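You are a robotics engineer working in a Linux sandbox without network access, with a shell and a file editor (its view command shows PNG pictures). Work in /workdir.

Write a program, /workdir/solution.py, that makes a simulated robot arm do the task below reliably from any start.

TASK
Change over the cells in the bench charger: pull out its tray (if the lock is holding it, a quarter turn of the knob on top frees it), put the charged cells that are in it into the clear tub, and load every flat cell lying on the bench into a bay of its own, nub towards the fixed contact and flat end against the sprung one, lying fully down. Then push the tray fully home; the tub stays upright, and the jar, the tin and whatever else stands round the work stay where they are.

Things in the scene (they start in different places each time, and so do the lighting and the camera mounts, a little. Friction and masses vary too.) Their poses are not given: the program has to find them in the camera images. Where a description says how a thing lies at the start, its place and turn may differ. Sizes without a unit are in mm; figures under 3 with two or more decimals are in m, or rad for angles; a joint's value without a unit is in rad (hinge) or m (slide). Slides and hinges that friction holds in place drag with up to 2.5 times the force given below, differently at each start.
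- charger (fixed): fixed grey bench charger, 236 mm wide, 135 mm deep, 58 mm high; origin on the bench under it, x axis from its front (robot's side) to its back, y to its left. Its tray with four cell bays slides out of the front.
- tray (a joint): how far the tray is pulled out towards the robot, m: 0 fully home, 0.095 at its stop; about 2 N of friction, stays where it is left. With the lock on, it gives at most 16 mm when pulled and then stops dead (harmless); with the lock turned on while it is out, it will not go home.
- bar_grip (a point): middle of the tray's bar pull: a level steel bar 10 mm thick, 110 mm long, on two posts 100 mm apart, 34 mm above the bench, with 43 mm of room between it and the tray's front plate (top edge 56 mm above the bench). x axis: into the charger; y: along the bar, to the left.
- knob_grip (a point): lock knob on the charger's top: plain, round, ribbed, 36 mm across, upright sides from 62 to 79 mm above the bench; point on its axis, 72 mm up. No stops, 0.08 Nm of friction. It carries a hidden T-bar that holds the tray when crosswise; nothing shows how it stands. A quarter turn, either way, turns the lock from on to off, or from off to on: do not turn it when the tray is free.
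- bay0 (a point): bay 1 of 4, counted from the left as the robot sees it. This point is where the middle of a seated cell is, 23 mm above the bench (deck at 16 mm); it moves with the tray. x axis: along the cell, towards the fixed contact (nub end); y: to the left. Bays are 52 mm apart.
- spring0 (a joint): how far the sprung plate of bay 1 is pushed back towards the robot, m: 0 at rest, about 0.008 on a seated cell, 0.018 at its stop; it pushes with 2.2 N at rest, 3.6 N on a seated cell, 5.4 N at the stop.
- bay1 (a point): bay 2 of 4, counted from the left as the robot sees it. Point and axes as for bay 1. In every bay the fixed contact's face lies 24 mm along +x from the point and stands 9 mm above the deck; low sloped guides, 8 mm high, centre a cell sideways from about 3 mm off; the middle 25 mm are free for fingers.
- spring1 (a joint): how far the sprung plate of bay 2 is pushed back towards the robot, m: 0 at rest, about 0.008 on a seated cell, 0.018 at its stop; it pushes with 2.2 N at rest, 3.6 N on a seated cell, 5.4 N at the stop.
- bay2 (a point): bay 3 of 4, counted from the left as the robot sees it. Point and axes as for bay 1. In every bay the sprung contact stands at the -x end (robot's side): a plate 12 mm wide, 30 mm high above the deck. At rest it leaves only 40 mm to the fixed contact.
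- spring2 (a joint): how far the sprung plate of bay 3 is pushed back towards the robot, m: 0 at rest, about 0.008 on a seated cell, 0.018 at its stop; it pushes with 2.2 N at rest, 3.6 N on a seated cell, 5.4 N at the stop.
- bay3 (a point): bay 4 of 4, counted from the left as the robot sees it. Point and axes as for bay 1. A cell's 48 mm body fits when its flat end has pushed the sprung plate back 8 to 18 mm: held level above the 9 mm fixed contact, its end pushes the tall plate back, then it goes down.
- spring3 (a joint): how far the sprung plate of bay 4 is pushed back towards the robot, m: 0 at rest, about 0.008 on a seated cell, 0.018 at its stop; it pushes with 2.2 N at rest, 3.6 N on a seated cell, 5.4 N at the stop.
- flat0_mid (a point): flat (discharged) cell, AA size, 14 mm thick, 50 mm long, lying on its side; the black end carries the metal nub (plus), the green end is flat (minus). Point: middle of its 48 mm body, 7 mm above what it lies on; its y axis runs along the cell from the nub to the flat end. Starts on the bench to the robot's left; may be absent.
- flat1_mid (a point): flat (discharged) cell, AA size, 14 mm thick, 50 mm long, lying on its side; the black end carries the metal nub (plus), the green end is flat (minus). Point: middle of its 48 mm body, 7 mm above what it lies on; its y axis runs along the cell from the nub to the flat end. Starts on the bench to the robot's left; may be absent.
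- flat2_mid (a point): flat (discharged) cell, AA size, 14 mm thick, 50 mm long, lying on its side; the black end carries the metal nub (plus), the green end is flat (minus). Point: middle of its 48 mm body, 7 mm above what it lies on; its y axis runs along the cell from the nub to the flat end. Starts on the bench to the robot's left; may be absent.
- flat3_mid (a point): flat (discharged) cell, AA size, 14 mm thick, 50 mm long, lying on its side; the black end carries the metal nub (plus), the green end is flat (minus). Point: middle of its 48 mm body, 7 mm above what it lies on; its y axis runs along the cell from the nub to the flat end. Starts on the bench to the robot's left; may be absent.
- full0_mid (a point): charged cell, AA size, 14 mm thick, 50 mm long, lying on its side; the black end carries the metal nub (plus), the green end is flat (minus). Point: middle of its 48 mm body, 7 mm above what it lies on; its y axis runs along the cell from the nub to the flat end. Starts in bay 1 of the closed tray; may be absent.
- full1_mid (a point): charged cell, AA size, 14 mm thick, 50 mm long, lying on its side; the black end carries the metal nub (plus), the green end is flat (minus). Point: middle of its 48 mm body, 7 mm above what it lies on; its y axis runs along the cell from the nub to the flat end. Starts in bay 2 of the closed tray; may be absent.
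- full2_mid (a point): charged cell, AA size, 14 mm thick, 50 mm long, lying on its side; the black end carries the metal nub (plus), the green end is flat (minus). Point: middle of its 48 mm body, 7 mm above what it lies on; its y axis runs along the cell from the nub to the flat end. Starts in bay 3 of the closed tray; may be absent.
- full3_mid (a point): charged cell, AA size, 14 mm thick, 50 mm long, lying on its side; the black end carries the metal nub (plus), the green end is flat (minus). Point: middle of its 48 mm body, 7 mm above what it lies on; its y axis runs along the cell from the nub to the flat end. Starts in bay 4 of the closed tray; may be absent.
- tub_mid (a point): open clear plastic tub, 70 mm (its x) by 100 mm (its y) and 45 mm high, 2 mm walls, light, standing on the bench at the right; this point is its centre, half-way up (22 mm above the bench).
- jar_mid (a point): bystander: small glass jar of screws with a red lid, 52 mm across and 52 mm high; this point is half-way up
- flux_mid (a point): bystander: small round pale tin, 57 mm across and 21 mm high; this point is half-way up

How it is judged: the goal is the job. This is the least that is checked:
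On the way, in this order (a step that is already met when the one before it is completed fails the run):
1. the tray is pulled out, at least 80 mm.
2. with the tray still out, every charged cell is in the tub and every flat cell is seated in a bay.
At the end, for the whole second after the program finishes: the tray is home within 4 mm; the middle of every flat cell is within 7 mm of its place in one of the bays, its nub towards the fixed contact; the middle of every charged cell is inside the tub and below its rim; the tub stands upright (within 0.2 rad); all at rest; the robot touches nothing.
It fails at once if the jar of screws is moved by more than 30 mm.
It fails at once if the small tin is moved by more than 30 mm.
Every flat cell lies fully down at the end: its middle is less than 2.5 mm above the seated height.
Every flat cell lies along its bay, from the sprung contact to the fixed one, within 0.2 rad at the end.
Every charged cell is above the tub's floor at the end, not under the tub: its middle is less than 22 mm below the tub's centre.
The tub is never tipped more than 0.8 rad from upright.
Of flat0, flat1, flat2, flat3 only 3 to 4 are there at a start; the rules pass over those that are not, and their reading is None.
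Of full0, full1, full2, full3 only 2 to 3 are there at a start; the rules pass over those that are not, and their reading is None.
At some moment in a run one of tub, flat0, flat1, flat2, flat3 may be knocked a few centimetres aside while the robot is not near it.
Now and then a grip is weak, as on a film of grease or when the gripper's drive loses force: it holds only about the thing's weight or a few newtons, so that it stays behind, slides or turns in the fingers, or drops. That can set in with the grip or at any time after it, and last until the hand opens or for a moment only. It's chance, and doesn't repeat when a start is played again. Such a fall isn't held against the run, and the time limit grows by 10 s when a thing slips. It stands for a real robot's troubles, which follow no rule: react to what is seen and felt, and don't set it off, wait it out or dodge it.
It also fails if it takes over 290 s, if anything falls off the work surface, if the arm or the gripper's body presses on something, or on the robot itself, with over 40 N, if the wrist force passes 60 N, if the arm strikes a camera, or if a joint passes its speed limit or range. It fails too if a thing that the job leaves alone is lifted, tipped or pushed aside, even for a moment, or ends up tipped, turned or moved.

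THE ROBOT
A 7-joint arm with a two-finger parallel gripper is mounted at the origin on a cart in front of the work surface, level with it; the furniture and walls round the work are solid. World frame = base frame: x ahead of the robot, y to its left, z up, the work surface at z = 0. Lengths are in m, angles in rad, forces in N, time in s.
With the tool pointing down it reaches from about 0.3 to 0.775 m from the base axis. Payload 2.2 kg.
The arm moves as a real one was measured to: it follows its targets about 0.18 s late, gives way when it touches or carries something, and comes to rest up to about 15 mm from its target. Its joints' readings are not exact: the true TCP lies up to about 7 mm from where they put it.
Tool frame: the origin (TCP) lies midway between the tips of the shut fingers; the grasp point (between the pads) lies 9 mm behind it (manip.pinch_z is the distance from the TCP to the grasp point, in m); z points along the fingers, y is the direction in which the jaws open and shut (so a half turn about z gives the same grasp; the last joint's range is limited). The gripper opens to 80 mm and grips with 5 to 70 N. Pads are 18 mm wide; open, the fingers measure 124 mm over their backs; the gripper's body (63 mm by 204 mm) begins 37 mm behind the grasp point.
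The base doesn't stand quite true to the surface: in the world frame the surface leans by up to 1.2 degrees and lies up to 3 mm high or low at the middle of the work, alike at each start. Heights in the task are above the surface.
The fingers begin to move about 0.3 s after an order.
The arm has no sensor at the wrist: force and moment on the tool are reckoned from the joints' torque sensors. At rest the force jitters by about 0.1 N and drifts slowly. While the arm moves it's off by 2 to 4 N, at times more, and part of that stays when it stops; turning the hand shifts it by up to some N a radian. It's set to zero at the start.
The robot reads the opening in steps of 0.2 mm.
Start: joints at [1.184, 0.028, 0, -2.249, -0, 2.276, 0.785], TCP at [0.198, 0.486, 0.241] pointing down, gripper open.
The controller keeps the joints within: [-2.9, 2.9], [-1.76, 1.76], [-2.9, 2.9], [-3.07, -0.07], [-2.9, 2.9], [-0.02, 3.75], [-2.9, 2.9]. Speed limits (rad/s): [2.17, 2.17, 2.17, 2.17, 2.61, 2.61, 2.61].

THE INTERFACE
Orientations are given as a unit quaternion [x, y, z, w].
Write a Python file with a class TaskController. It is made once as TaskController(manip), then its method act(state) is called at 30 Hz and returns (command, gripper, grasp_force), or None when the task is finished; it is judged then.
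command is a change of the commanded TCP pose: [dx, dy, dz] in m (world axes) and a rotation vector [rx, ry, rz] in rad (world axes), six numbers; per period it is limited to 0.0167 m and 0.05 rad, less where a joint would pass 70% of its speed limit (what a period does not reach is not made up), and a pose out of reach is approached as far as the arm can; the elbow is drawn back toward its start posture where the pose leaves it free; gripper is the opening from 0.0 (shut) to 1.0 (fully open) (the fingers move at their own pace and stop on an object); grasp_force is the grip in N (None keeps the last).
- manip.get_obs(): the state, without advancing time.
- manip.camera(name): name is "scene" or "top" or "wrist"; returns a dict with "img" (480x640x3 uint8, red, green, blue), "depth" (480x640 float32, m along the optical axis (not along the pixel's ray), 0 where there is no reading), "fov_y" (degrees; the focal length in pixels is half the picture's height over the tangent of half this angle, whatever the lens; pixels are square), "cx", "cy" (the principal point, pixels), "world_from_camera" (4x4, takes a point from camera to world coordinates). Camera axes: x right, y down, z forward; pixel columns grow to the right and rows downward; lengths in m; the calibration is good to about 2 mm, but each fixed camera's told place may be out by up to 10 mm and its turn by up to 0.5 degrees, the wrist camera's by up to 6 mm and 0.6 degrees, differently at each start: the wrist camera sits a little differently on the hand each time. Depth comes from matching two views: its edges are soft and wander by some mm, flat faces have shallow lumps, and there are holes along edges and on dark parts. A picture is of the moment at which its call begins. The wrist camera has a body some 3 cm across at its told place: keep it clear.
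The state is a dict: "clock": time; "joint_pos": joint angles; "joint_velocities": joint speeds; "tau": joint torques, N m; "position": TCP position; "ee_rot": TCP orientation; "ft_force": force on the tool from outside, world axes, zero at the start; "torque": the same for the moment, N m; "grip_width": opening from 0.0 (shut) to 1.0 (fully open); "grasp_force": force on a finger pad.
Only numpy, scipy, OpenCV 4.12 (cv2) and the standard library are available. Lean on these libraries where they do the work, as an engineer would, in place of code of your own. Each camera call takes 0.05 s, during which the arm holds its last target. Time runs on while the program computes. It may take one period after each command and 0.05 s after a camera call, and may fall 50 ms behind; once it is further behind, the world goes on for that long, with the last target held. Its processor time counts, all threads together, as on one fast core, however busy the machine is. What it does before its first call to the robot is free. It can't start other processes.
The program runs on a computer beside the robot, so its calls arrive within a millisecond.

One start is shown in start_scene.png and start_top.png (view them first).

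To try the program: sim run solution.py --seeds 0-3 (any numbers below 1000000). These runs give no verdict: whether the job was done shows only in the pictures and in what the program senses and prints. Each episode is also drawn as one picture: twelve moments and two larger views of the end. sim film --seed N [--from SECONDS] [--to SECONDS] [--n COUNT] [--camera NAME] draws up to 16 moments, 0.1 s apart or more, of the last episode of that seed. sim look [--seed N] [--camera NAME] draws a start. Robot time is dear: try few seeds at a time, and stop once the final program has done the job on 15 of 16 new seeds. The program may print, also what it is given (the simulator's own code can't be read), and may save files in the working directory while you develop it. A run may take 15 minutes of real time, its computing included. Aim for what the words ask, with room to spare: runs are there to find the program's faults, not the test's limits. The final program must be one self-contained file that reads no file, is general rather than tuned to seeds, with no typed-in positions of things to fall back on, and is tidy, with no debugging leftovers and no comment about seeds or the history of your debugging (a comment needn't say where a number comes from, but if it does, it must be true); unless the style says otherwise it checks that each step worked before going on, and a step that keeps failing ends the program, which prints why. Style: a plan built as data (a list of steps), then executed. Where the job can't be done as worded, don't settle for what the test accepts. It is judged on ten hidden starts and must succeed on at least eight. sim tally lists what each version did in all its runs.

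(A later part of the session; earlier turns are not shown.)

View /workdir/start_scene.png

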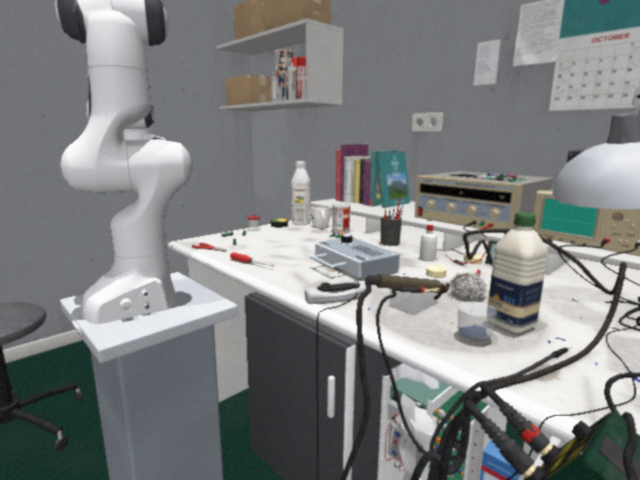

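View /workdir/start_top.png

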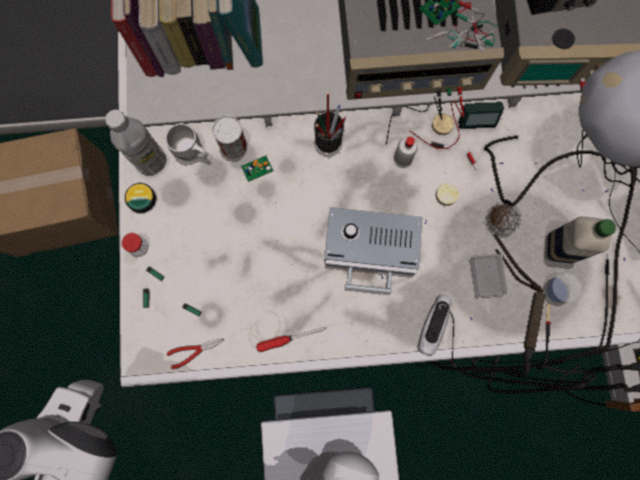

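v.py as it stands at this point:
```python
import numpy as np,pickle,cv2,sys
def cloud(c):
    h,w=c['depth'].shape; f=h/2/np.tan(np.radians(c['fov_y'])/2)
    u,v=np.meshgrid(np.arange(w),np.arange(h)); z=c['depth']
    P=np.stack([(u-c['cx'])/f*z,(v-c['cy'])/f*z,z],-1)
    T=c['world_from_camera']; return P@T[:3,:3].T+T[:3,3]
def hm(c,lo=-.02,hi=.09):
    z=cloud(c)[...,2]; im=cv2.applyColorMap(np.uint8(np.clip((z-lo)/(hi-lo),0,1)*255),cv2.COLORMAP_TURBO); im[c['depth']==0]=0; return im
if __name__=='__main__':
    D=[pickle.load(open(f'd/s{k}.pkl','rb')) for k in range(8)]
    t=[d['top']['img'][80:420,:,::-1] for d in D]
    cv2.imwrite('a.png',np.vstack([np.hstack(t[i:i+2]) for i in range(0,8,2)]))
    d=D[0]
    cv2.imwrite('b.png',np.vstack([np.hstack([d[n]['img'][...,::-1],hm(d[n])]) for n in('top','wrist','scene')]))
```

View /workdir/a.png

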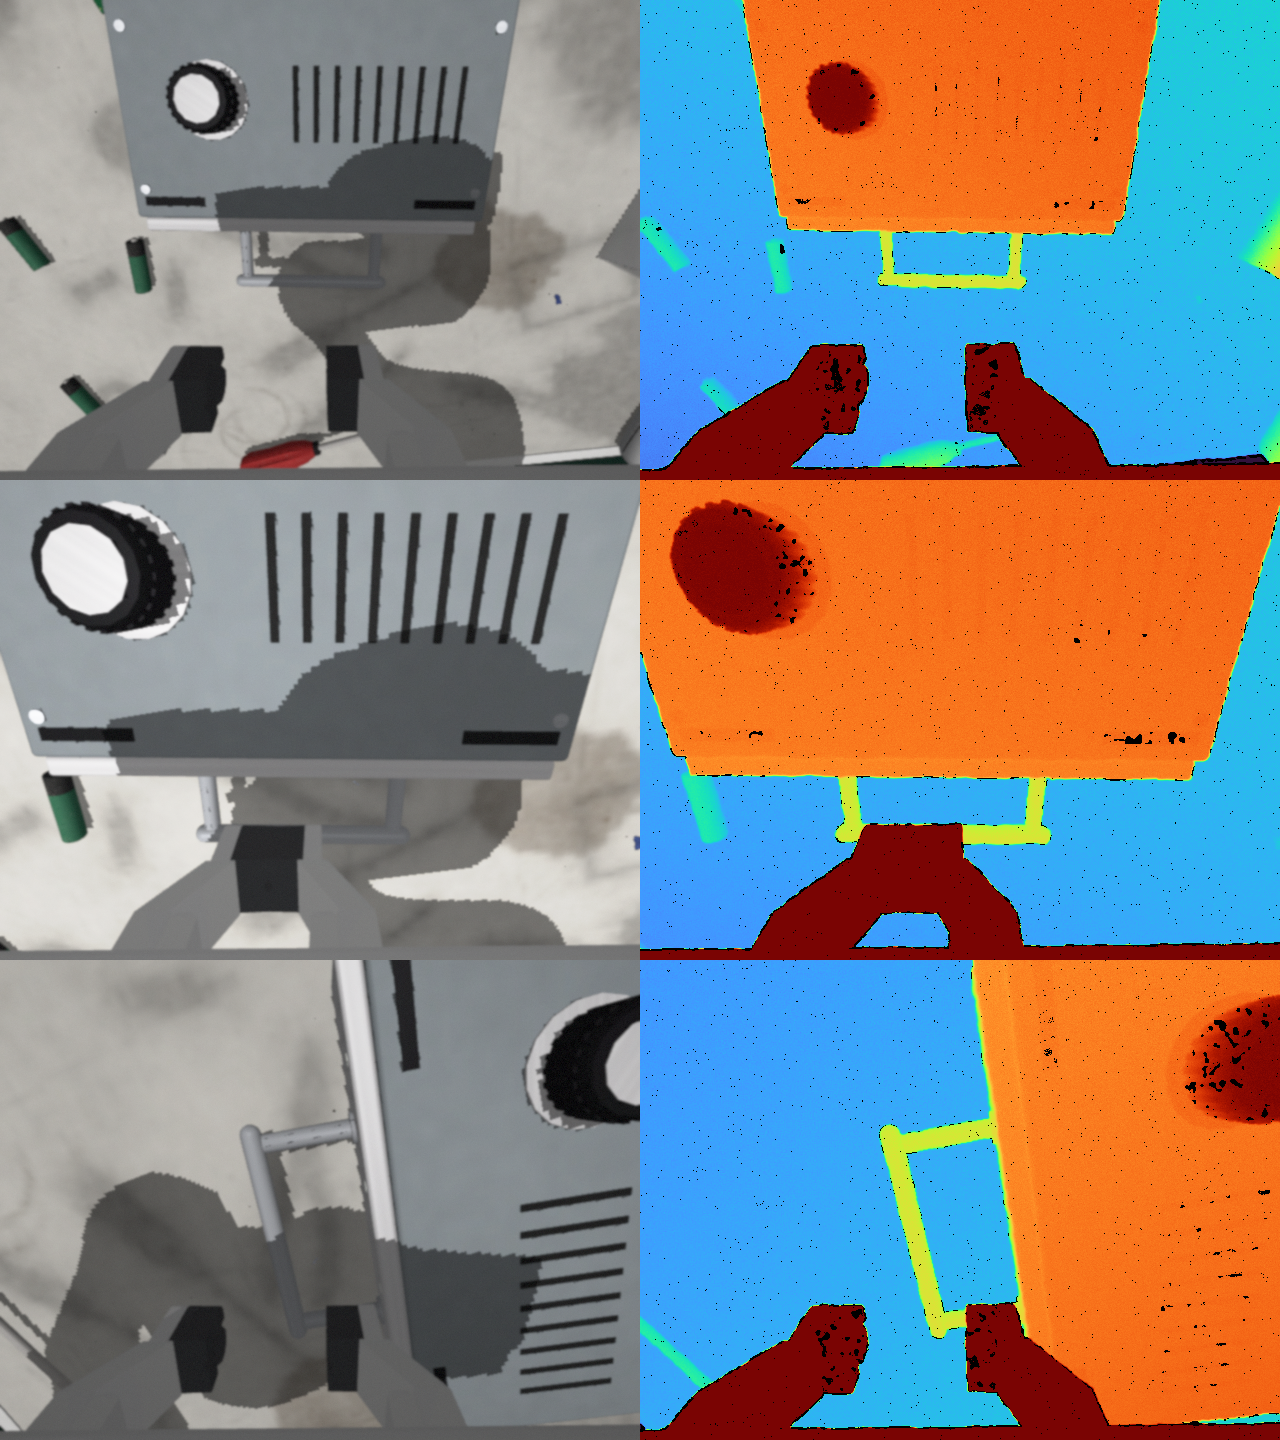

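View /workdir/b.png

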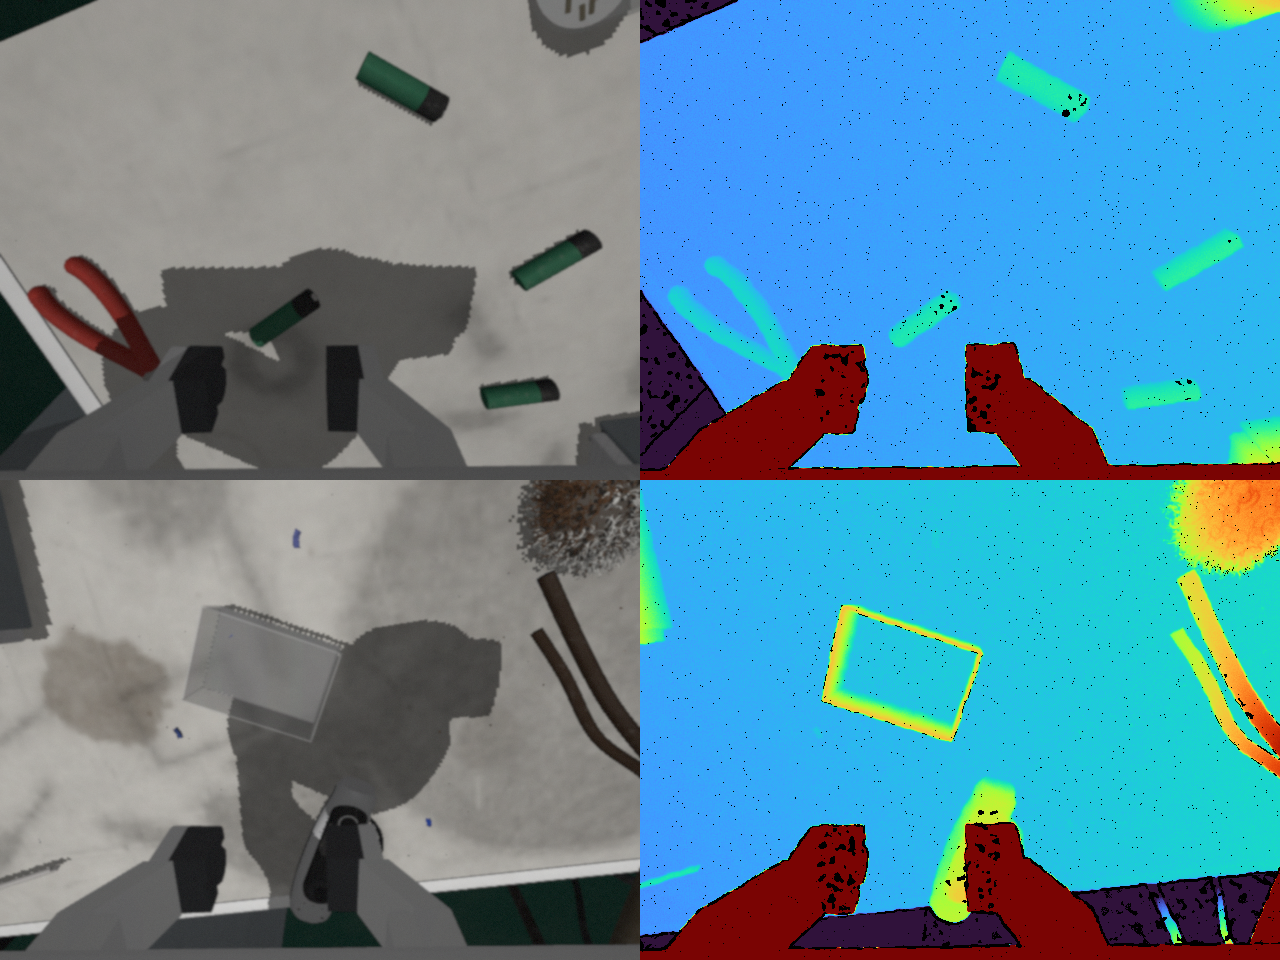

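```bash
cd /workdir; cat > kin.py <<'E'
import numpy as np
from scipy.spatial.transform import Rotation as Rot
DH=[(0,.333,0),(0,0,-np.pi/2),(0,.316,np.pi/2),(.0825,0,np.pi/2),(-.0825,.384,-np.pi/2),(0,0,np.pi/2),(.088,0,np.pi/2)]
def fk(q,L=.107+.1122):
    T=np.eye(4);Z=[];O=[]
    for (a,d,al),t in zip(DH,q):
        c,s,ca,sa=np.cos(t),np.sin(t),np.cos(al),np.sin(al)
        T=T@np.array([[c,-s,0,a],[s*ca,c*ca,-sa,-sa*d],[s*sa,c*sa,ca,ca*d],[0,0,0,1]]);Z.append(T[:3,2]);O.append(T[:3,3])
    p=T[:3,3]+L*T[:3,2];Z=np.array(Z);O=np.array(O)
    return p,T[:3,:3]@Rot.from_euler('z',-np.pi/4).as_matrix(),np.vstack([np.cross(Z,p-O).T,Z.T])
E
cat > a2.py <<'E'
from v import *
from kin import *
np.set_printoptions(precision=1,suppress=True,linewidth=200)
L,pics=pickle.load(open('d/e1.pkl','rb'))
for l in L[::150]:
    p,R,J=fk(l['joint_pos']); print((p-l['position'])*1e3,(Rot.from_matrix(R)*Rot.from_quat(l['ee_rot']).inv()).magnitude(),l['joint_pos'])
for i,l in enumerate(L):
    t=l['clock']
    if not(t<19 and (i%6==0 or 10.6<t<11.3 or 14.6<t<15.2)): continue
    p,R,J=fk(l['joint_pos'])
    e=np.r_[l['cmd']-l['position'],(Rot.from_euler('z',l['yaw'])*Rot.from_euler('x',np.pi)*Rot.from_quat(l['ee_rot']).inv()).as_rotvec()]
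    print('%.2f'%t,np.linalg.pinv(J)@e*1e3,l['joint_velocities']*1e3)
E
python3 a2.py
```

```text
[ 0. -0. -0.] 1.1567065768747748e-06 [ 1.2  0.   0.  -2.2 -0.   2.3  0.8]
[ 0. -0.  0.] 1.1567065773139825e-06 [ 0.2  0.5 -0.1 -2.   0.1  2.4  0.9]
[-0. -0. -0.] 1.1567065774676472e-06 [ 0.1  0.5 -0.  -2.   0.   2.5  1. ]
[-0. -0. -0.] 1.1567065773747288e-06 [ 0.1  0.5 -0.  -2.   0.   2.5  1. ]
[ 0. -0.  0.] 1.1567065775441595e-06 [-0.1  0.4  0.2 -2.2 -0.1  2.5 -0.2]
[ 0. -0. -0.] 1.1567065772002643e-06 [ 0.5  0.4  0.1 -2.1 -0.1  2.5  0.2]
0.00 [-0.   0.7 -0.   1.3 -0.  -2.1  0. ] [-1.8 -0.5 -1.3 -0.   0.7  2.2  0.5]
0.30 [-3.7 -4.  -3.7 -5.5  0.1 -0.1  2.1] [ 0.6 -0.3 -0.7  1.5  1.7  0.1 -1. ]
0.50 [-17.7 -25.4 -17.9 -36.5   0.7   9.5  11.8] [-33.1   0.7 -47.9  -2.2   2.5  -1.5  -1. ]
0.70 [-36.6 -64.7 -37.2 -88.7   0.   28.3  28.4] [-136.7  -26.  -138.   -93.1   -0.8   -1.    37.4]
0.90 [ -57.1  -92.8  -57.5 -123.5   -6.8   48.3   42.3] [-265.8 -149.  -239.7 -239.    -1.    55.4   69.2]
1.10 [ -77.7  -85.8  -75.4 -117.2  -21.4   52.    52.2] [-406.5 -175.2 -334.3 -265.5   -5.    96.3   68. ]
1.30 [-91.7 -44.9 -86.8 -70.4 -25.7  44.9  53.2] [-517.2  -53.3 -390.9 -136.3  -39.7  102.9   62.4]
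1.50 [-90.5  25.6 -88.    5.1  -7.6  31.9  44.6] [-559.6   24.  -390.1   -0.2    0.8   88.1   42.3]
1.70 [-74.4 110.5 -76.6  99.   44.9   7.5  24.8] [-532.8  257.9 -306.1  230.8   14.4   51.2   67.5]
1.90 [-59.6 145.9 -51.  144.   82.4 -16.4  11.5] [-476.9  481.2 -157.7  491.4  260.9   -0.8   18.8]
2.10 [-48.1 128.  -23.3 141.8  77.  -44.2  14.5] [-414.7  497.9  -22.5  533.   235.2  -65.6   53.4]
2.30 [-31.1  84.3  -4.6 105.1  55.7 -45.3  16.9] [-270.3  357.2   -2.   419.   119.3 -112.8   73.5]
2.50 [-13.6  41.8   5.5  58.3  37.9 -32.8  12.7] [-196.8  167.9  103.5  222.8   11.6  -69.9   78.9]
2.70 [ -6.3  20.4   6.2  32.2  25.6 -23.7   7.8] [-125.5   30.4  135.    60.1    0.3  -20.6   50.8]
2.90 [ -4.6  16.3   2.8  26.2  15.3 -21.    7.2] [-110.1    0.   124.2   15.8   -2.4    1.1   27.5]
3.10 [ -2.   14.1   0.1  24.    5.9 -20.1   9.8] [-111.2   -1.3  114.     8.2   -0.9    1.1   14.5]
3.30 [  0.8  12.2  -2.2  22.3  -2.8 -19.4  13.2] [-100.6   -1.1  107.4    6.6    0.     0.3   12.9]
3.50 [  2.7  10.5  -3.9  20.8  -9.  -18.7  15.6] [-95.3   0.4  98.2   6.1 -28.   -1.3  21.7]
3.70 [  3.1   9.   -4.2  19.5  -9.9 -18.2  15.9] [-87.3   0.2  93.3   7.8 -37.6   1.   25.2]
3.90 [  3.3   7.6  -4.3  18.3 -10.1 -17.7  15.9] [-80.4   1.   85.    5.5 -34.   -0.4  23.6]
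4.10 [  3.5   6.5  -4.3  17.3 -10.3 -17.2  15.9] [-74.3   0.5  78.4   4.4 -32.2  -0.1  21.9]
4.35 [ 2.7 17.4 -2.9 11.5 -6.8 -0.2 13.5] [-62.6   0.5  64.6   0.  -21.7  -0.9  15.2]
4.55 [ 0.3 52.4  0.8 -4.7  2.1 55.4  6.8] [-76.8  79.7  79.4  -0.4   0.2  24.7  -0. ]
4.75 [ -1.6  69.3   4.3 -17.1  10.2  89.8   1.5] [-83.4 288.6  91.5  -1.2   1.3 277.8  -1.9]
4.95 [ -2.5  44.3   4.6 -13.4  11.6  65.5   1.1] [-72.6 323.6  85.6  -2.    1.8 304.2   0.4]
5.15 [ -0.3   3.3   0.9 -10.6   6.1  25.4   4.8] [-55.4 138.   60.5   0.8  -0.4 135.9   1.9]
5.35 [  2.3  -6.2  -1.9 -10.6   1.1  15.1   8.1] [-41.    2.1  39.7  -0.1   0.9  21.5   2.4]
5.55 [  4.5  -6.5  -3.9 -10.7  -3.1  13.9  10.4] [-38.8  -0.6  38.6   2.3  -5.5   4.    5.1]
5.75 [  5.2  -6.9  -4.6 -10.7  -4.6  13.5  11.2] [-37.7  -1.5  36.4   1.2 -24.9   3.3  17.4]
5.95 [  5.2  -7.3  -4.7 -10.8  -4.7  13.3  11.3] [-32.6   0.4  36.9  -0.2 -24.8   1.7  15.7]
6.15 [  5.1  -7.6  -4.7 -10.9  -4.8  13.2  11.3] [-30.9   0.1  32.2   0.4 -21.5   2.4  17.6]
6.35 [  5.1  -7.9  -4.7 -11.   -4.8  13.   11.3] [-28.3   0.5  29.8  -0.7 -20.3   0.9  13. ]
6.55 [  5.1  -8.1  -4.8 -11.   -4.9  12.9  11.3] [-27.3  -1.5  27.    0.1 -20.2   2.8  13.2]
6.80 [ 4.8 -4.6 -4.7 -4.7 -4.8 10.1 11.2] [-17.6   0.6  18.4  -0.1 -13.6   0.3   9.2]
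7.00 [ 4.8 -3.8 -4.8 -3.  -4.9  9.3 11.4] [-22.   -2.7  23.9  -1.6 -14.9   0.5  10.3]
7.20 [ 4.9 -3.9 -4.8 -3.  -5.   9.2 11.5] [-19.7   0.3  21.3  -0.5 -16.7  -0.1   9.8]
7.40 [ 4.9 -4.1 -4.8 -3.1 -5.   9.1 11.5] [-18.    0.1  19.8   0.5 -12.9   1.2   9.4]
7.60 [ 4.9 -4.2 -4.8 -3.1 -5.1  9.  11.5] [-17.9   2.5  18.    1.2 -12.9   3.1   9.2]
7.80 [ 4.6 -0.6 -4.8  3.3 -5.   6.3 11.4] [-18.    0.3  15.4   0.1 -11.4   1.6   7.8]
8.00 [ 4.6  0.3 -4.8  5.  -5.1  5.5 11.5] [-16.    0.2  15.6   0.6 -10.1  -0.1   6.5]
8.20 [ 4.7  0.3 -4.8  5.  -5.1  5.5 11.7] [-13.5   1.1  14.7   0.  -10.6  -0.2   7.2]
8.40 [ 4.7  0.2 -4.8  5.  -5.1  5.5 11.7] [-13.3   0.6  13.5   0.2 -10.2   0.2   6.4]
8.60 [ 4.7  0.1 -4.8  5.  -5.2  5.4 11.7] [-11.2   0.5  12.2  -1.4 -11.8  -0.1   6. ]
8.80 [ 5.  -3.7 -4.9 -1.5 -5.2  8.1 11.8] [-11.3  -1.1   9.7  -0.3  -6.1   1.    5. ]
9.00 [ 4.9 -4.7 -4.9 -3.2 -5.3  8.8 11.7] [-9.3  0.6 10.7  1.  -7.9  0.2  4.9]
9.20 [ 4.9 -4.8 -4.9 -3.2 -5.2  8.8 11.6] [-10.2  -1.4   9.9  -0.6  -5.8   0.1   4.5]
9.40 [ 4.9 -4.8 -4.9 -3.2 -5.2  8.8 11.6] [-10.3   1.    9.2   1.1  -7.4   0.6   3.8]
9.60 [ 4.9 -4.8 -4.9 -3.2 -5.3  8.8 11.6] [-6.4 -0.6  7.1 -1.3 -4.5  0.3  3.4]
9.80 [ 5.1 -8.6 -4.9 -9.6 -5.4 11.4 11.7] [-7.8 -0.9  7.7 -0.7 -4.6 -0.1  2.7]
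10.00 [  5.1  -9.6  -4.9 -11.3  -5.3  12.2  11.6] [-5.5  0.1  7.  -0.5 -5.2  0.6  4.6]
10.20 [  5.   -9.6  -4.9 -11.3  -5.3  12.2  11.5] [-4.2  0.   5.7 -1.4 -6.2  0.4  2.5]
10.40 [  5.   -9.7  -4.9 -11.3  -5.3  12.2  11.5] [-5.8 -0.7  4.2 -0.5 -3.9  1.   2.5]
10.60 [  5.   -9.7  -4.9 -11.4  -5.3  12.2  11.6] [-4.8  0.6  6.1 -0.4 -2.9  1.4  2.9]
10.63 [  5.   -9.7  -4.9 -11.4  -5.3  12.2  11.6] [-5.8 -0.8  4.9 -0.6 -3.3  1.3  1.5]
10.67 [  5.   -9.7  -4.9 -11.3  -5.3  12.2  11.5] [-3.9 -0.9  6.2  0.8 -4.3 -1.2  2.1]
10.70 [  5.  -10.5  -4.9 -12.8  -5.4  12.8  11.6] [-6.   1.3  5.9 -0.4 -3.3 -0.4  2. ]
10.73 [  5.3 -14.7  -4.9 -19.9  -5.4  15.7  11.7] [-4.7 -0.9  4.8 -0.4 -3.9  1.   2. ]
10.77 [  5.7 -21.5  -4.9 -31.6  -5.5  20.6  12. ] [-3.8  0.3  6.4  1.  -2.8 -0.5  2.7]
10.80 [  6.1 -28.4  -4.9 -43.4  -5.6  25.6  12.3] [-2.9  0.5  5.   0.9 -3.9  0.8  3.5]
10.83 [  6.3 -32.5  -4.9 -50.5  -5.7  28.5  12.4] [-4.7 -0.4  5.5 -0.9 -4.5 -0.6  4.4]
10.87 [  6.3 -33.4  -4.9 -51.9  -5.7  29.1  12.4] [-2.   0.   4.8 -0.8 -3.8 -0.9  4. ]
10.90 [  6.2 -33.3  -4.9 -51.7  -5.7  29.   12.2] [ -3.8  -2.8   4.4 -13.7  -2.5   8.9   4.4]
10.93 [  6.2 -33.   -4.9 -50.9  -5.7  28.5  12.1] [ -2.4 -12.5   4.5 -35.7  -2.2  20.8   8.1]
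10.97 [  6.1 -32.5  -4.9 -49.4  -5.7  27.6  12. ] [ -1.  -20.    4.4 -50.2  -2.3  29.4   6.3]
11.00 [  5.9 -31.8  -5.  -47.5  -5.7  26.6  11.8] [ -1.2 -22.4   5.5 -54.5  -4.7  30.1   5.6]
11.03 [  5.8 -31.1  -5.  -45.7  -5.7  25.6  11.7] [  0.5 -19.4   2.6 -51.9  -5.   28.4   5.7]
11.07 [  5.7 -30.4  -5.  -44.   -5.6  24.7  11.6] [ -0.3 -19.9   5.9 -45.5  -4.5  22.4   5.2]
11.10 [  5.6 -29.8  -5.  -42.6  -5.6  24.   11.5] [ -1.9 -17.2   4.7 -38.6  -4.3  19.7   5.3]
11.13 [  5.5 -29.3  -5.  -41.5  -5.6  23.5  11.5] [ -1.9 -14.8   4.4 -29.5  -3.5  16.4   4. ]
11.17 [  5.5 -28.8  -5.  -40.6  -5.6  23.1  11.4] [ -2.7 -13.5   4.2 -23.8  -3.7   9.8   3.9]
11.20 [  5.4 -28.4  -5.  -39.9  -5.5  22.8  11.4] [ -1.7  -9.6   5.2 -17.9  -3.8   6.7   3.4]
11.23 [  5.4 -28.   -5.  -39.4  -5.6  22.6  11.4] [ -2.3 -10.1   4.3 -13.2  -2.    3.6   3.5]
11.27 [  5.4 -27.7  -5.  -39.   -5.6  22.5  11.4] [-5.1 -8.4  4.1 -9.  -3.   1.6  2. ]
11.40 [  5.4 -27.   -5.  -38.2  -5.6  22.4  11.4] [-4.5 -4.3  4.3 -3.1 -0.6 -0.3  2.7]
11.60 [  5.4 -26.7  -5.  -38.   -5.6  22.3  11.5] [-4.2  0.3  4.4  0.3 -0.7 -2.3  0.7]
11.80 [  7.5 -26.5  -4.5 -37.6  -5.9  22.2  14.3] [-3.7 -0.6  3.4 -0.2 -2.3  0.8  1.1]
12.00 [  6.9 -26.4  -4.9 -37.5  -6.2  22.1  13.4] [ 1.1  0.7 13.5  0.5 -5.5  0.1 14.5]
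12.20 [  5.9 -26.5  -5.3 -37.5  -6.2  22.1  12.2] [ 1.1 -0.1  0.5  0.2 -1.6  1.2  2.8]
12.40 [  5.7 -26.5  -5.2 -37.5  -6.1  22.1  12. ] [-0.4 -1.1  0.8  0.4 -1.  -1.5  1.8]
12.60 [  5.6 -26.4  -5.1 -37.5  -5.9  22.1  11.8] [ 3.3 -1.3 -1.1 -2.6 -1.   0.4  1.3]
12.80 [  7.6 -26.2  -4.5 -37.1  -6.1  21.9  14.5] [ 0.1 -0.8  1.   1.1 -1.9  0.1  0.9]
13.00 [  7.  -26.2  -4.9 -37.   -6.4  21.9  13.7] [ 0.7 -0.6 13.5  0.5 -5.1 -0.3 15.1]
13.20 [  6.1 -26.2  -5.3 -37.   -6.5  21.9  12.6] [ 1.2  0.8  0.2  0.5 -1.4  0.8  1.9]
13.40 [  6.  -26.2  -5.3 -37.   -6.4  21.9  12.4] [ 0.7  0.2 -1.3  1.4 -1.2 -0.2  1.4]
13.60 [  6.  -26.2  -5.2 -37.   -6.4  21.9  12.3] [ 2.   1.   0.2  1.7  0.2 -0.2  2.6]
13.80 [  3.8 -26.4  -5.7 -37.4  -5.9  22.    9.5] [ 1.5  1.   0.5 -0.1 -0.5  1.4 -1.2]
14.00 [  3.9 -26.5  -5.3 -37.5  -6.   22.    8.9] [-13.5   0.5   0.8  -0.3  -1.9  -1.9  -1.5]
14.20 [  4.8 -26.5  -4.7 -37.5  -6.1  22.    9.2] [-2.4 -0.1 -0.2 -1.7 -0.9 -0.3 -0.4]
14.40 [  4.9 -26.5  -4.6 -37.5  -6.1  22.    9.2] [-0.4  0.7 -1.1  0.5  1.   0.1 -0.3]
14.60 [  4.8 -26.5  -4.6 -37.5  -6.   22.    9.2] [-0.1 -1.6  1.2 -0.5 -1.2 -0.5  0.9]
14.63 [  4.8 -26.5  -4.6 -37.5  -6.   22.    9.2] [ 0.9 -0.2  0.3  1.5  0.2 -0.5  0.9]
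14.67 [  4.8 -26.5  -4.6 -37.5  -6.   22.    9.3] [ 1.1 -0.6  0.6 -0.8 -1.2 -0.7  0.1]
14.70 [  4.3 -26.5  -4.7 -37.6  -5.9  22.1   8.6] [-0.9  0.5 -0.3  1.1 -0.7 -1.4  0.1]
14.73 [  2.  -26.8  -5.2 -38.   -5.5  22.2   5.5] [-0.3 -0.  -0.6 -0.8  0.   0.9 -1.1]
14.77 [ -1.9 -27.2  -6.2 -38.7  -4.9  22.5   0.3] [-0.5  0.2  0.8 -1.8  0.  -0.1  1.3]
14.80 [ -5.8 -27.6  -7.1 -39.4  -4.3  22.7  -4.8] [-1.5 -1.5  1.   1.2  0.6  2.7 -1.9]
14.83 [ -8.  -27.8  -7.5 -39.8  -4.   22.9  -7.9] [-8.4 -1.3 -0.2 -0.7 -0.7  1.1 -0.3]
14.87 [ -8.2 -27.8  -7.5 -39.8  -4.   22.9  -8.4] [-23.2  -1.5   1.   -1.   -2.9   2.4   0.7]
14.90 [ -7.5 -27.8  -7.  -39.7  -4.2  22.8  -8.2] [-42.5  -1.6  -2.2  -4.7  -6.7   0.4   0.6]
14.93 [ -6.5 -27.7  -6.3 -39.4  -4.4  22.6  -8. ] [-60.3  -5.3  -3.4  -4.7 -11.    2.3   0.4]
14.97 [ -5.2 -27.5  -5.5 -39.2  -4.7  22.5  -7.6] [-69.4  -3.3  -0.2  -7.2 -12.4   2.5   0.9]
15.00 [ -3.8 -27.4  -4.5 -38.9  -5.   22.4  -7.1] [-71.   -2.7  -1.   -5.6 -12.4   0.7   0.5]
15.03 [ -2.5 -27.3  -3.6 -38.7  -5.3  22.4  -6.7] [-68.   -1.   -0.4  -2.8 -11.7   1.2  -0.9]
15.07 [ -1.3 -27.2  -2.7 -38.6  -5.5  22.4  -6.4] [-56.3  -1.8   1.   -4.   -8.5  -0.7  -0.4]
15.10 [ -0.3 -27.1  -2.  -38.5  -5.7  22.4  -6. ] [-45.2  -0.7  -0.9  -3.3  -6.3  -0.9  -0.2]
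15.13 [  0.5 -27.1  -1.5 -38.4  -5.8  22.4  -5.8] [-32.7  -0.   -0.8  -0.6  -5.4   2.2  -1.2]
15.17 [  1.  -27.   -1.2 -38.3  -6.   22.4  -5.7] [-18.3  -1.7   1.9  -2.5  -2.5   0.7   0.3]
15.20 [  1.3 -27.   -0.9 -38.3  -6.   22.4  -5.6] [-8.2 -0.1  1.1 -1.6 -1.7  0.4  0.2]
15.40 [  1.2 -26.8  -1.1 -38.1  -6.1  22.4  -5.4] [ 0.6 -2.7  2.7 -1.9 -0.6 -1.5  1.1]
15.60 [  1.1 -26.8  -1.2 -38.1  -6.1  22.3  -5.4] [-0.1 -1.1  0.8  0.1 -0.9 -1.6  0.2]
15.80 [  1.1 -29.9  -1.3 -38.1  -6.1  19.3  -5.3] [-0.4 -1.8 -1.5 -2.9 -0.5 -0.9 -0.7]
16.00 [  1.  -29.1  -1.3 -38.1  -6.   18.5  -5.2] [  0.7 -14.4   1.   -2.3   0.    1.2  -1.1]
16.20 [  1.  -26.9  -1.3 -37.3  -5.9  18.4  -5.2] [ 0.2 -4.7  1.  -3.5  0.2 -2.7  0.8]
16.40 [  0.9 -26.6  -1.3 -36.9  -5.8  18.4  -5.2] [ 0.9 -0.5 -0.8 -2.8  0.7  1.2 -0.4]
16.60 [  0.8 -26.6  -1.3 -36.7  -5.8  18.4  -5.1] [ 0.  -0.8  0.3  0.9 -1.9 -0.5 -0.6]
16.80 [  0.9 -29.7  -1.4 -36.8  -5.8  15.4  -5. ] [-0.7  1.9  1.1 -0.9 -1.5  0.8  1. ]
17.00 [  0.8 -29.1  -1.4 -36.8  -5.7  14.5  -5. ] [  0.6 -15.1   0.3   0.8  -0.7  -0.6   1.8]
17.20 [  0.8 -27.   -1.4 -36.3  -5.7  14.5  -5. ] [-1.2 -4.4 -0.  -2.9 -0.6 -0.2  1.4]
17.40 [  0.7 -26.8  -1.4 -35.9  -5.6  14.5  -5. ] [-1.   1.7  1.1 -0.6  0.3 -0.8  0.7]
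17.60 [  0.7 -26.8  -1.4 -35.7  -5.6  14.5  -4.9] [-1.1 -0.6  0.7 -1.5  0.   0.2 -0.4]
17.80 [  0.6 -20.6  -1.2 -35.6  -5.3  20.6  -5.1] [ 1.  -2.1 -0.6  0.3  1.7  0.2  0.3]
18.00 [  0.5 -19.   -1.2 -33.1  -5.3  22.2  -5.1] [ -0.7   0.5   1.1 -19.   -1.   -0.5   0.5]
18.20 [  0.5 -18.9  -1.2 -31.3  -5.2  22.2  -5.1] [-1.5  0.6  1.2 -0.7 -1.2 -0.4  0.6]
18.40 [  0.5 -18.9  -1.2 -31.2  -5.2  22.2  -5.1] [ 1.   1.5 -0.2 -1.9  0.2  0.1  0.7]
18.60 [  0.5 -18.9  -1.2 -31.2  -5.2  22.2  -5.1] [-1.4 -0.6  1.6  0.8 -0.6  1.   0.1]
18.80 [ -1.  -19.5   0.5 -32.2  -6.4  22.6 -13.6] [ 0.7 -0.6  1.4  0.5 -0.8 -1.1 -0.2]
```

```bash
cd /workdir; cat > a3.py <<'E'
from v import *
from kin import *
np.set_printoptions(precision=2,suppress=True,linewidth=200)
L,pics=pickle.load(open('d/e1.pkl','rb'))
Kq=np.diag([40,30,50,25,35,25,10.]);Kx=np.diag([750,750,750,15,15,15.])
for i,l in enumerate(L):
    t=l['clock']
    if not(t<19 and (i%8==0)): continue
    p,R,J=fk(l['joint_pos'])
    e=np.r_[l['cmd']-l['position'],(Rot.from_euler('z',l['yaw'])*Rot.from_euler('x',np.pi)*Rot.from_quat(l['ee_rot']).inv()).as_rotvec()]
    w=np.linalg.pinv(J)@e
    print('%.2f'%t,((Kq+J.T@Kx@J)@w)[[1,3,5]],(l['joint_velocities']*1e3)[[1,3,5]].round(),l['tau'][[1,3,5]])
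E
python3 a3.py
```

```text
0.00 [ 0.05  0.01 -0.08] [-1. -0.  2.] [-28.78  20.75   2.22]
0.37 [ 0.26 -1.69 -0.64] [ 2.  2. -1.] [-28.81  20.52   2.28]
0.63 [ 0.82 -8.53 -2.85] [ -2. -44.   2.] [-30.21  18.95   2.25]
0.90 [ -0.03 -12.93  -3.79] [-149. -239.   55.] [-30.82  18.82   2.41]
1.17 [  1.62 -11.47  -2.9 ] [-149. -240.  103.] [-27.57  18.48   2.45]
1.43 [ 3.75 -2.41  0.42] [  3. -30.  78.] [-25.09  18.36   2.35]
1.70 [ 6.15 10.24  4.85] [258. 231.  51.] [-23.88  20.96   2.39]
1.97 [ 6.37 13.2   5.56] [508. 526.  -1.] [-27.22  19.1    0.74]
2.23 [3.49 9.52 3.14] [ 415.  473. -112.] [-32.7   20.21   0.92]
2.50 [0.8  4.53 0.85] [168. 223. -70.] [-36.14  20.32   0.48]
2.77 [0.11 2.14 0.04] [ 10.  34. -11.] [-35.9   20.2    0.53]
3.03 [ 0.11  1.71 -0.02] [-1. 10. -1.] [-35.91  19.44   0.09]
3.30 [-0.19  1.74  0.01] [-1.  7.  0.] [-36.03  19.37   0.14]
3.57 [-0.45  1.74  0.03] [ 1.  6. -1.] [-36.38  20.     0.7 ]
3.83 [-0.7   1.77  0.04] [0. 3. 1.] [-37.01  20.16   0.71]
4.10 [-0.87  1.77  0.05] [ 0.  4. -0.] [-37.17  20.25   0.87]
4.42 [ 6.03 -3.03 -0.1 ] [ 2. -0. -1.] [-36.62  19.77   1.11]
4.68 [ 19.45 -12.13   0.03] [227.  -1. 211.] [-34.11  16.16   1.31]
4.95 [13.14 -8.27  0.04] [324.  -2. 304.] [-39.58  16.98   1.42]
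5.22 [-0.12 -0.2   0.62] [64.  1. 70.] [-39.54  16.3    1.31]
5.48 [-0.73  0.02  0.5 ] [1. 1. 7.] [-39.68  16.29   1.24]
5.75 [-0.83  0.06  0.49] [-1.  1.  3.] [-39.7   16.23   1.19]
6.02 [-0.95  0.13  0.5 ] [-1. -1.  1.] [-39.95  16.28   1.23]
6.28 [-1.05  0.18  0.51] [-1.  0. -0.] [-40.24  16.35   1.19]
6.55 [-1.13  0.23  0.52] [-2.  0.  3.] [-40.04  16.22   1.16]
6.87 [-1.39  1.17  0.77] [-1. -1.  1.] [-40.27  16.75   1.28]
7.13 [-1.44  1.19  0.77] [-1.  1.  0.] [-40.17  16.95   1.32]
7.40 [-1.49  1.22  0.77] [0. 0. 1.] [-40.23  16.85   1.26]
7.67 [-1.53  1.24  0.78] [-1. -1.  2.] [-40.16  16.66   1.12]
7.93 [-1.76  2.17  1.02] [1. 1. 1.] [-40.1   17.01   1.07]
8.20 [-1.78  2.18  1.02] [ 1.  0. -0.] [-39.94  16.87   1.03]
8.47 [-1.8   2.19  1.02] [-0.  1. -1.] [-39.89  16.85   1.06]
8.73 [-1.78  2.01  0.98] [-1.  1.  0.] [-39.89  16.87   1.08]
9.00 [-1.65  1.31  0.79] [1. 1. 0.] [-39.88  16.41   1.09]
9.27 [-1.66  1.32  0.79] [-2. -2. -1.] [-39.92  16.54   1.15]
9.53 [-1.67  1.32  0.79] [2. 0. 0.] [-39.98  16.54   1.18]
9.80 [-1.53  0.61  0.6 ] [-1. -1. -0.] [-39.95  16.54   1.15]
10.07 [-1.5   0.44  0.55] [-1.  1. -0.] [-39.95  16.11   1.24]
10.33 [-1.51  0.44  0.55] [-0.  2. -1.] [-39.8   15.94   1.12]
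10.60 [-1.52  0.45  0.55] [ 1. -0.  1.] [-39.81  15.91   1.14]
10.87 [-0.55 -4.07 -0.67] [ 0. -1. -1.] [-39.78  14.55   1.14]
11.13 [-1.38 -2.54 -0.28] [-15. -29.  16.] [-41.18  15.49   1.48]
11.40 [-1.31 -2.29 -0.21] [-4. -3. -0.] [-41.79  16.19   1.85]
11.67 [-1.28 -2.28 -0.21] [ 0. -2.  0.] [-41.94  16.11   1.82]
11.93 [-1.31 -2.21 -0.2 ] [-0.  0. -0.] [-41.28  15.22   1.35]
12.20 [-1.31 -2.22 -0.19] [-0.  0.  1.] [-41.44  15.44   1.4 ]
12.47 [-1.31 -2.22 -0.19] [0. 0. 0.] [-41.48  15.48   1.48]
12.73 [-1.32 -2.2  -0.19] [0. 0. 0.] [-41.34  15.41   1.42]
13.00 [-1.33 -2.15 -0.18] [-1.  0. -0.] [-40.48  14.6    1.09]
13.27 [-1.33 -2.15 -0.17] [-2. -0. -0.] [-40.39  14.57   1.13]
13.53 [-1.33 -2.16 -0.18] [-1.  1. -1.] [-40.4   14.76   1.21]
13.80 [-1.32 -2.2  -0.18] [ 1. -0.  1.] [-40.37  14.66   1.21]
14.07 [-1.31 -2.22 -0.19] [-0. -1.  1.] [-40.66  15.18   1.51]
14.33 [-1.32 -2.21 -0.19] [ 0.  1. -2.] [-40.49  15.13   1.52]
14.60 [-1.32 -2.21 -0.19] [-2. -0. -0.] [-40.51  15.13   1.5 ]
14.87 [-1.23 -2.51 -0.24] [-1. -1.  2.] [-40.44  14.99   1.49]
15.13 [-1.3  -2.32 -0.22] [-0. -1.  2.] [-40.54  15.6    1.87]
15.40 [-1.28 -2.3  -0.22] [-3. -2. -2.] [-40.39  15.19   1.61]
15.67 [-1.28 -2.29 -0.21] [-2. -1.  1.] [-40.47  15.26   1.56]
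15.93 [-2.07 -1.89 -0.24] [-11.   2.   2.] [-40.97  15.53   1.54]
16.20 [-1.15 -2.5  -0.44] [-5. -3. -3.] [-40.6   15.24   1.4 ]
16.47 [-1.2 -2.4 -0.4] [ 1. -1. -0.] [-40.55  15.26   1.46]
16.73 [-1.43 -2.26 -0.39] [-0. -0. -1.] [-40.64  15.29   1.46]
17.00 [-1.74 -2.17 -0.49] [-15.   1.  -1.] [-40.66  15.14   1.11]
17.27 [-1.11 -2.58 -0.62] [-1. -2.  0.] [-40.26  14.96   1.11]
17.53 [-1.19 -2.48 -0.58] [-1.  1. -0.] [-40.63  15.35   1.28]
17.80 [ 0.42 -3.39 -0.63] [-2.  0.  0.] [-40.8   15.52   1.39]
18.07 [-0.08 -2.54 -0.24] [  0. -12.  -1.] [-38.33  13.6    0.75]
18.33 [-0.3  -2.27 -0.14] [ 1. -1.  1.] [-38.86  13.92   0.86]
18.60 [-0.31 -2.27 -0.14] [-1.  1.  1.] [-38.71  13.78   0.81]
18.87 [-0.24 -2.6  -0.24] [-1. -0.  0.] [-38.72  13.74   0.86]
```

```bash
cd /workdir; cat > a4.py <<'E'
from v import *
from kin import *
np.set_printoptions(precision=2,suppress=True,linewidth=200)
L,pics=pickle.load(open('d/e1.pkl','rb'))
D=[pickle.load(open(f'd/s{k}.pkl','rb')) for k in range(8)]
ps=[dict(d['wrist'],st=d['st']) for d in D]
rows=[]
for p in pics[:3]+ps[1:]:
    R=Rot.from_quat(p['st']['ee_rot']).as_matrix();t=p['st']['position']
    print((p['world_from_camera'][:3,3]-t)@R*1e3,p['fov_y'],p['cx'],p['cy'],np.degrees(Rot.from_matrix(R.T@p['world_from_camera'][:3,:3]).as_rotvec()))
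    P=(cloud(p)-t)@R*1e3; k=(p['depth']>0)&(p['depth']<.14); Q=P[k]; C=p['img'][k][:,::-1]
    ims=[]
    for a,b,w,m in((1,2,720,Q[:,0]<1e9),(1,0,720,Q[:,2]>-20),(0,2,300,Q[:,2]>-40)):
        im=np.full((240,w,3),255,'u1'); 
        for g in range(-100,100,10):
            cv2.line(im,(w//2+g*6,0),(w//2+g*6,240),(200,200,255) if g else (0,0,255)); o=180 if b==2 else 120; cv2.line(im,(0,o+g*6),(w,o+g*6),(200,200,255) if g else (0,0,255))
        u=(Q[m,a]*6+w/2).astype(int);v=(Q[m,b]*6+o).astype(int);ok=(u>=0)&(u<w)&(v>=0)&(v<240);im[v[ok],u[ok]]=C[m][ok]; ims.append(im)
    rows.append(np.hstack(ims))
cv2.imwrite('a.png',np.vstack(rows[:6]))
cv2.imwrite('b.png',np.vstack([cv2.resize(p['img'][320:,150:420,::-1]*1,None,fx=3,fy=3) for p in pics[1:3]]))
E
python3 a4.py
```

View /workdir/a.png

```text
[ 68.05  14.96 -91.84] 69.89369876133675 319.14208365842677 238.6602527839088 [-14.62 -14.57  89.17]
[ 68.    14.97 -91.9 ] 69.89369876133675 319.14208365842677 238.6602527839088 [-14.61 -14.57  89.17]
[ 68.05  14.96 -91.87] 69.89369876133675 319.14208365842677 238.6602527839088 [-14.62 -14.57  89.17]
[ 68.05  14.96 -91.84] 69.89369876133675 319.14208365842677 238.6602527839088 [-14.62 -14.57  89.17]
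[ 68.05  14.96 -91.85] 69.89369876133675 319.14208365842677 238.6602527839088 [-14.62 -14.57  89.17]
[ 68.04  14.97 -91.86] 69.89369876133675 319.14208365842677 238.6602527839088 [-14.62 -14.57  89.17]
[ 68.06  14.96 -91.85] 69.89369876133675 319.14208365842677 238.6602527839088 [-14.62 -14.57  89.17]
[ 68.05  14.96 -91.85] 69.89369876133675 319.14208365842677 238.6602527839088 [-14.62 -14.57  89.17]
[ 68.05  14.96 -91.84] 69.89369876133675 319.14208365842677 238.6602527839088 [-14.62 -14.57  89.17]
[ 68.06  14.96 -91.86] 69.89369876133675 319.14208365842677 238.6602527839088 [-14.62 -14.57  89.17]
```

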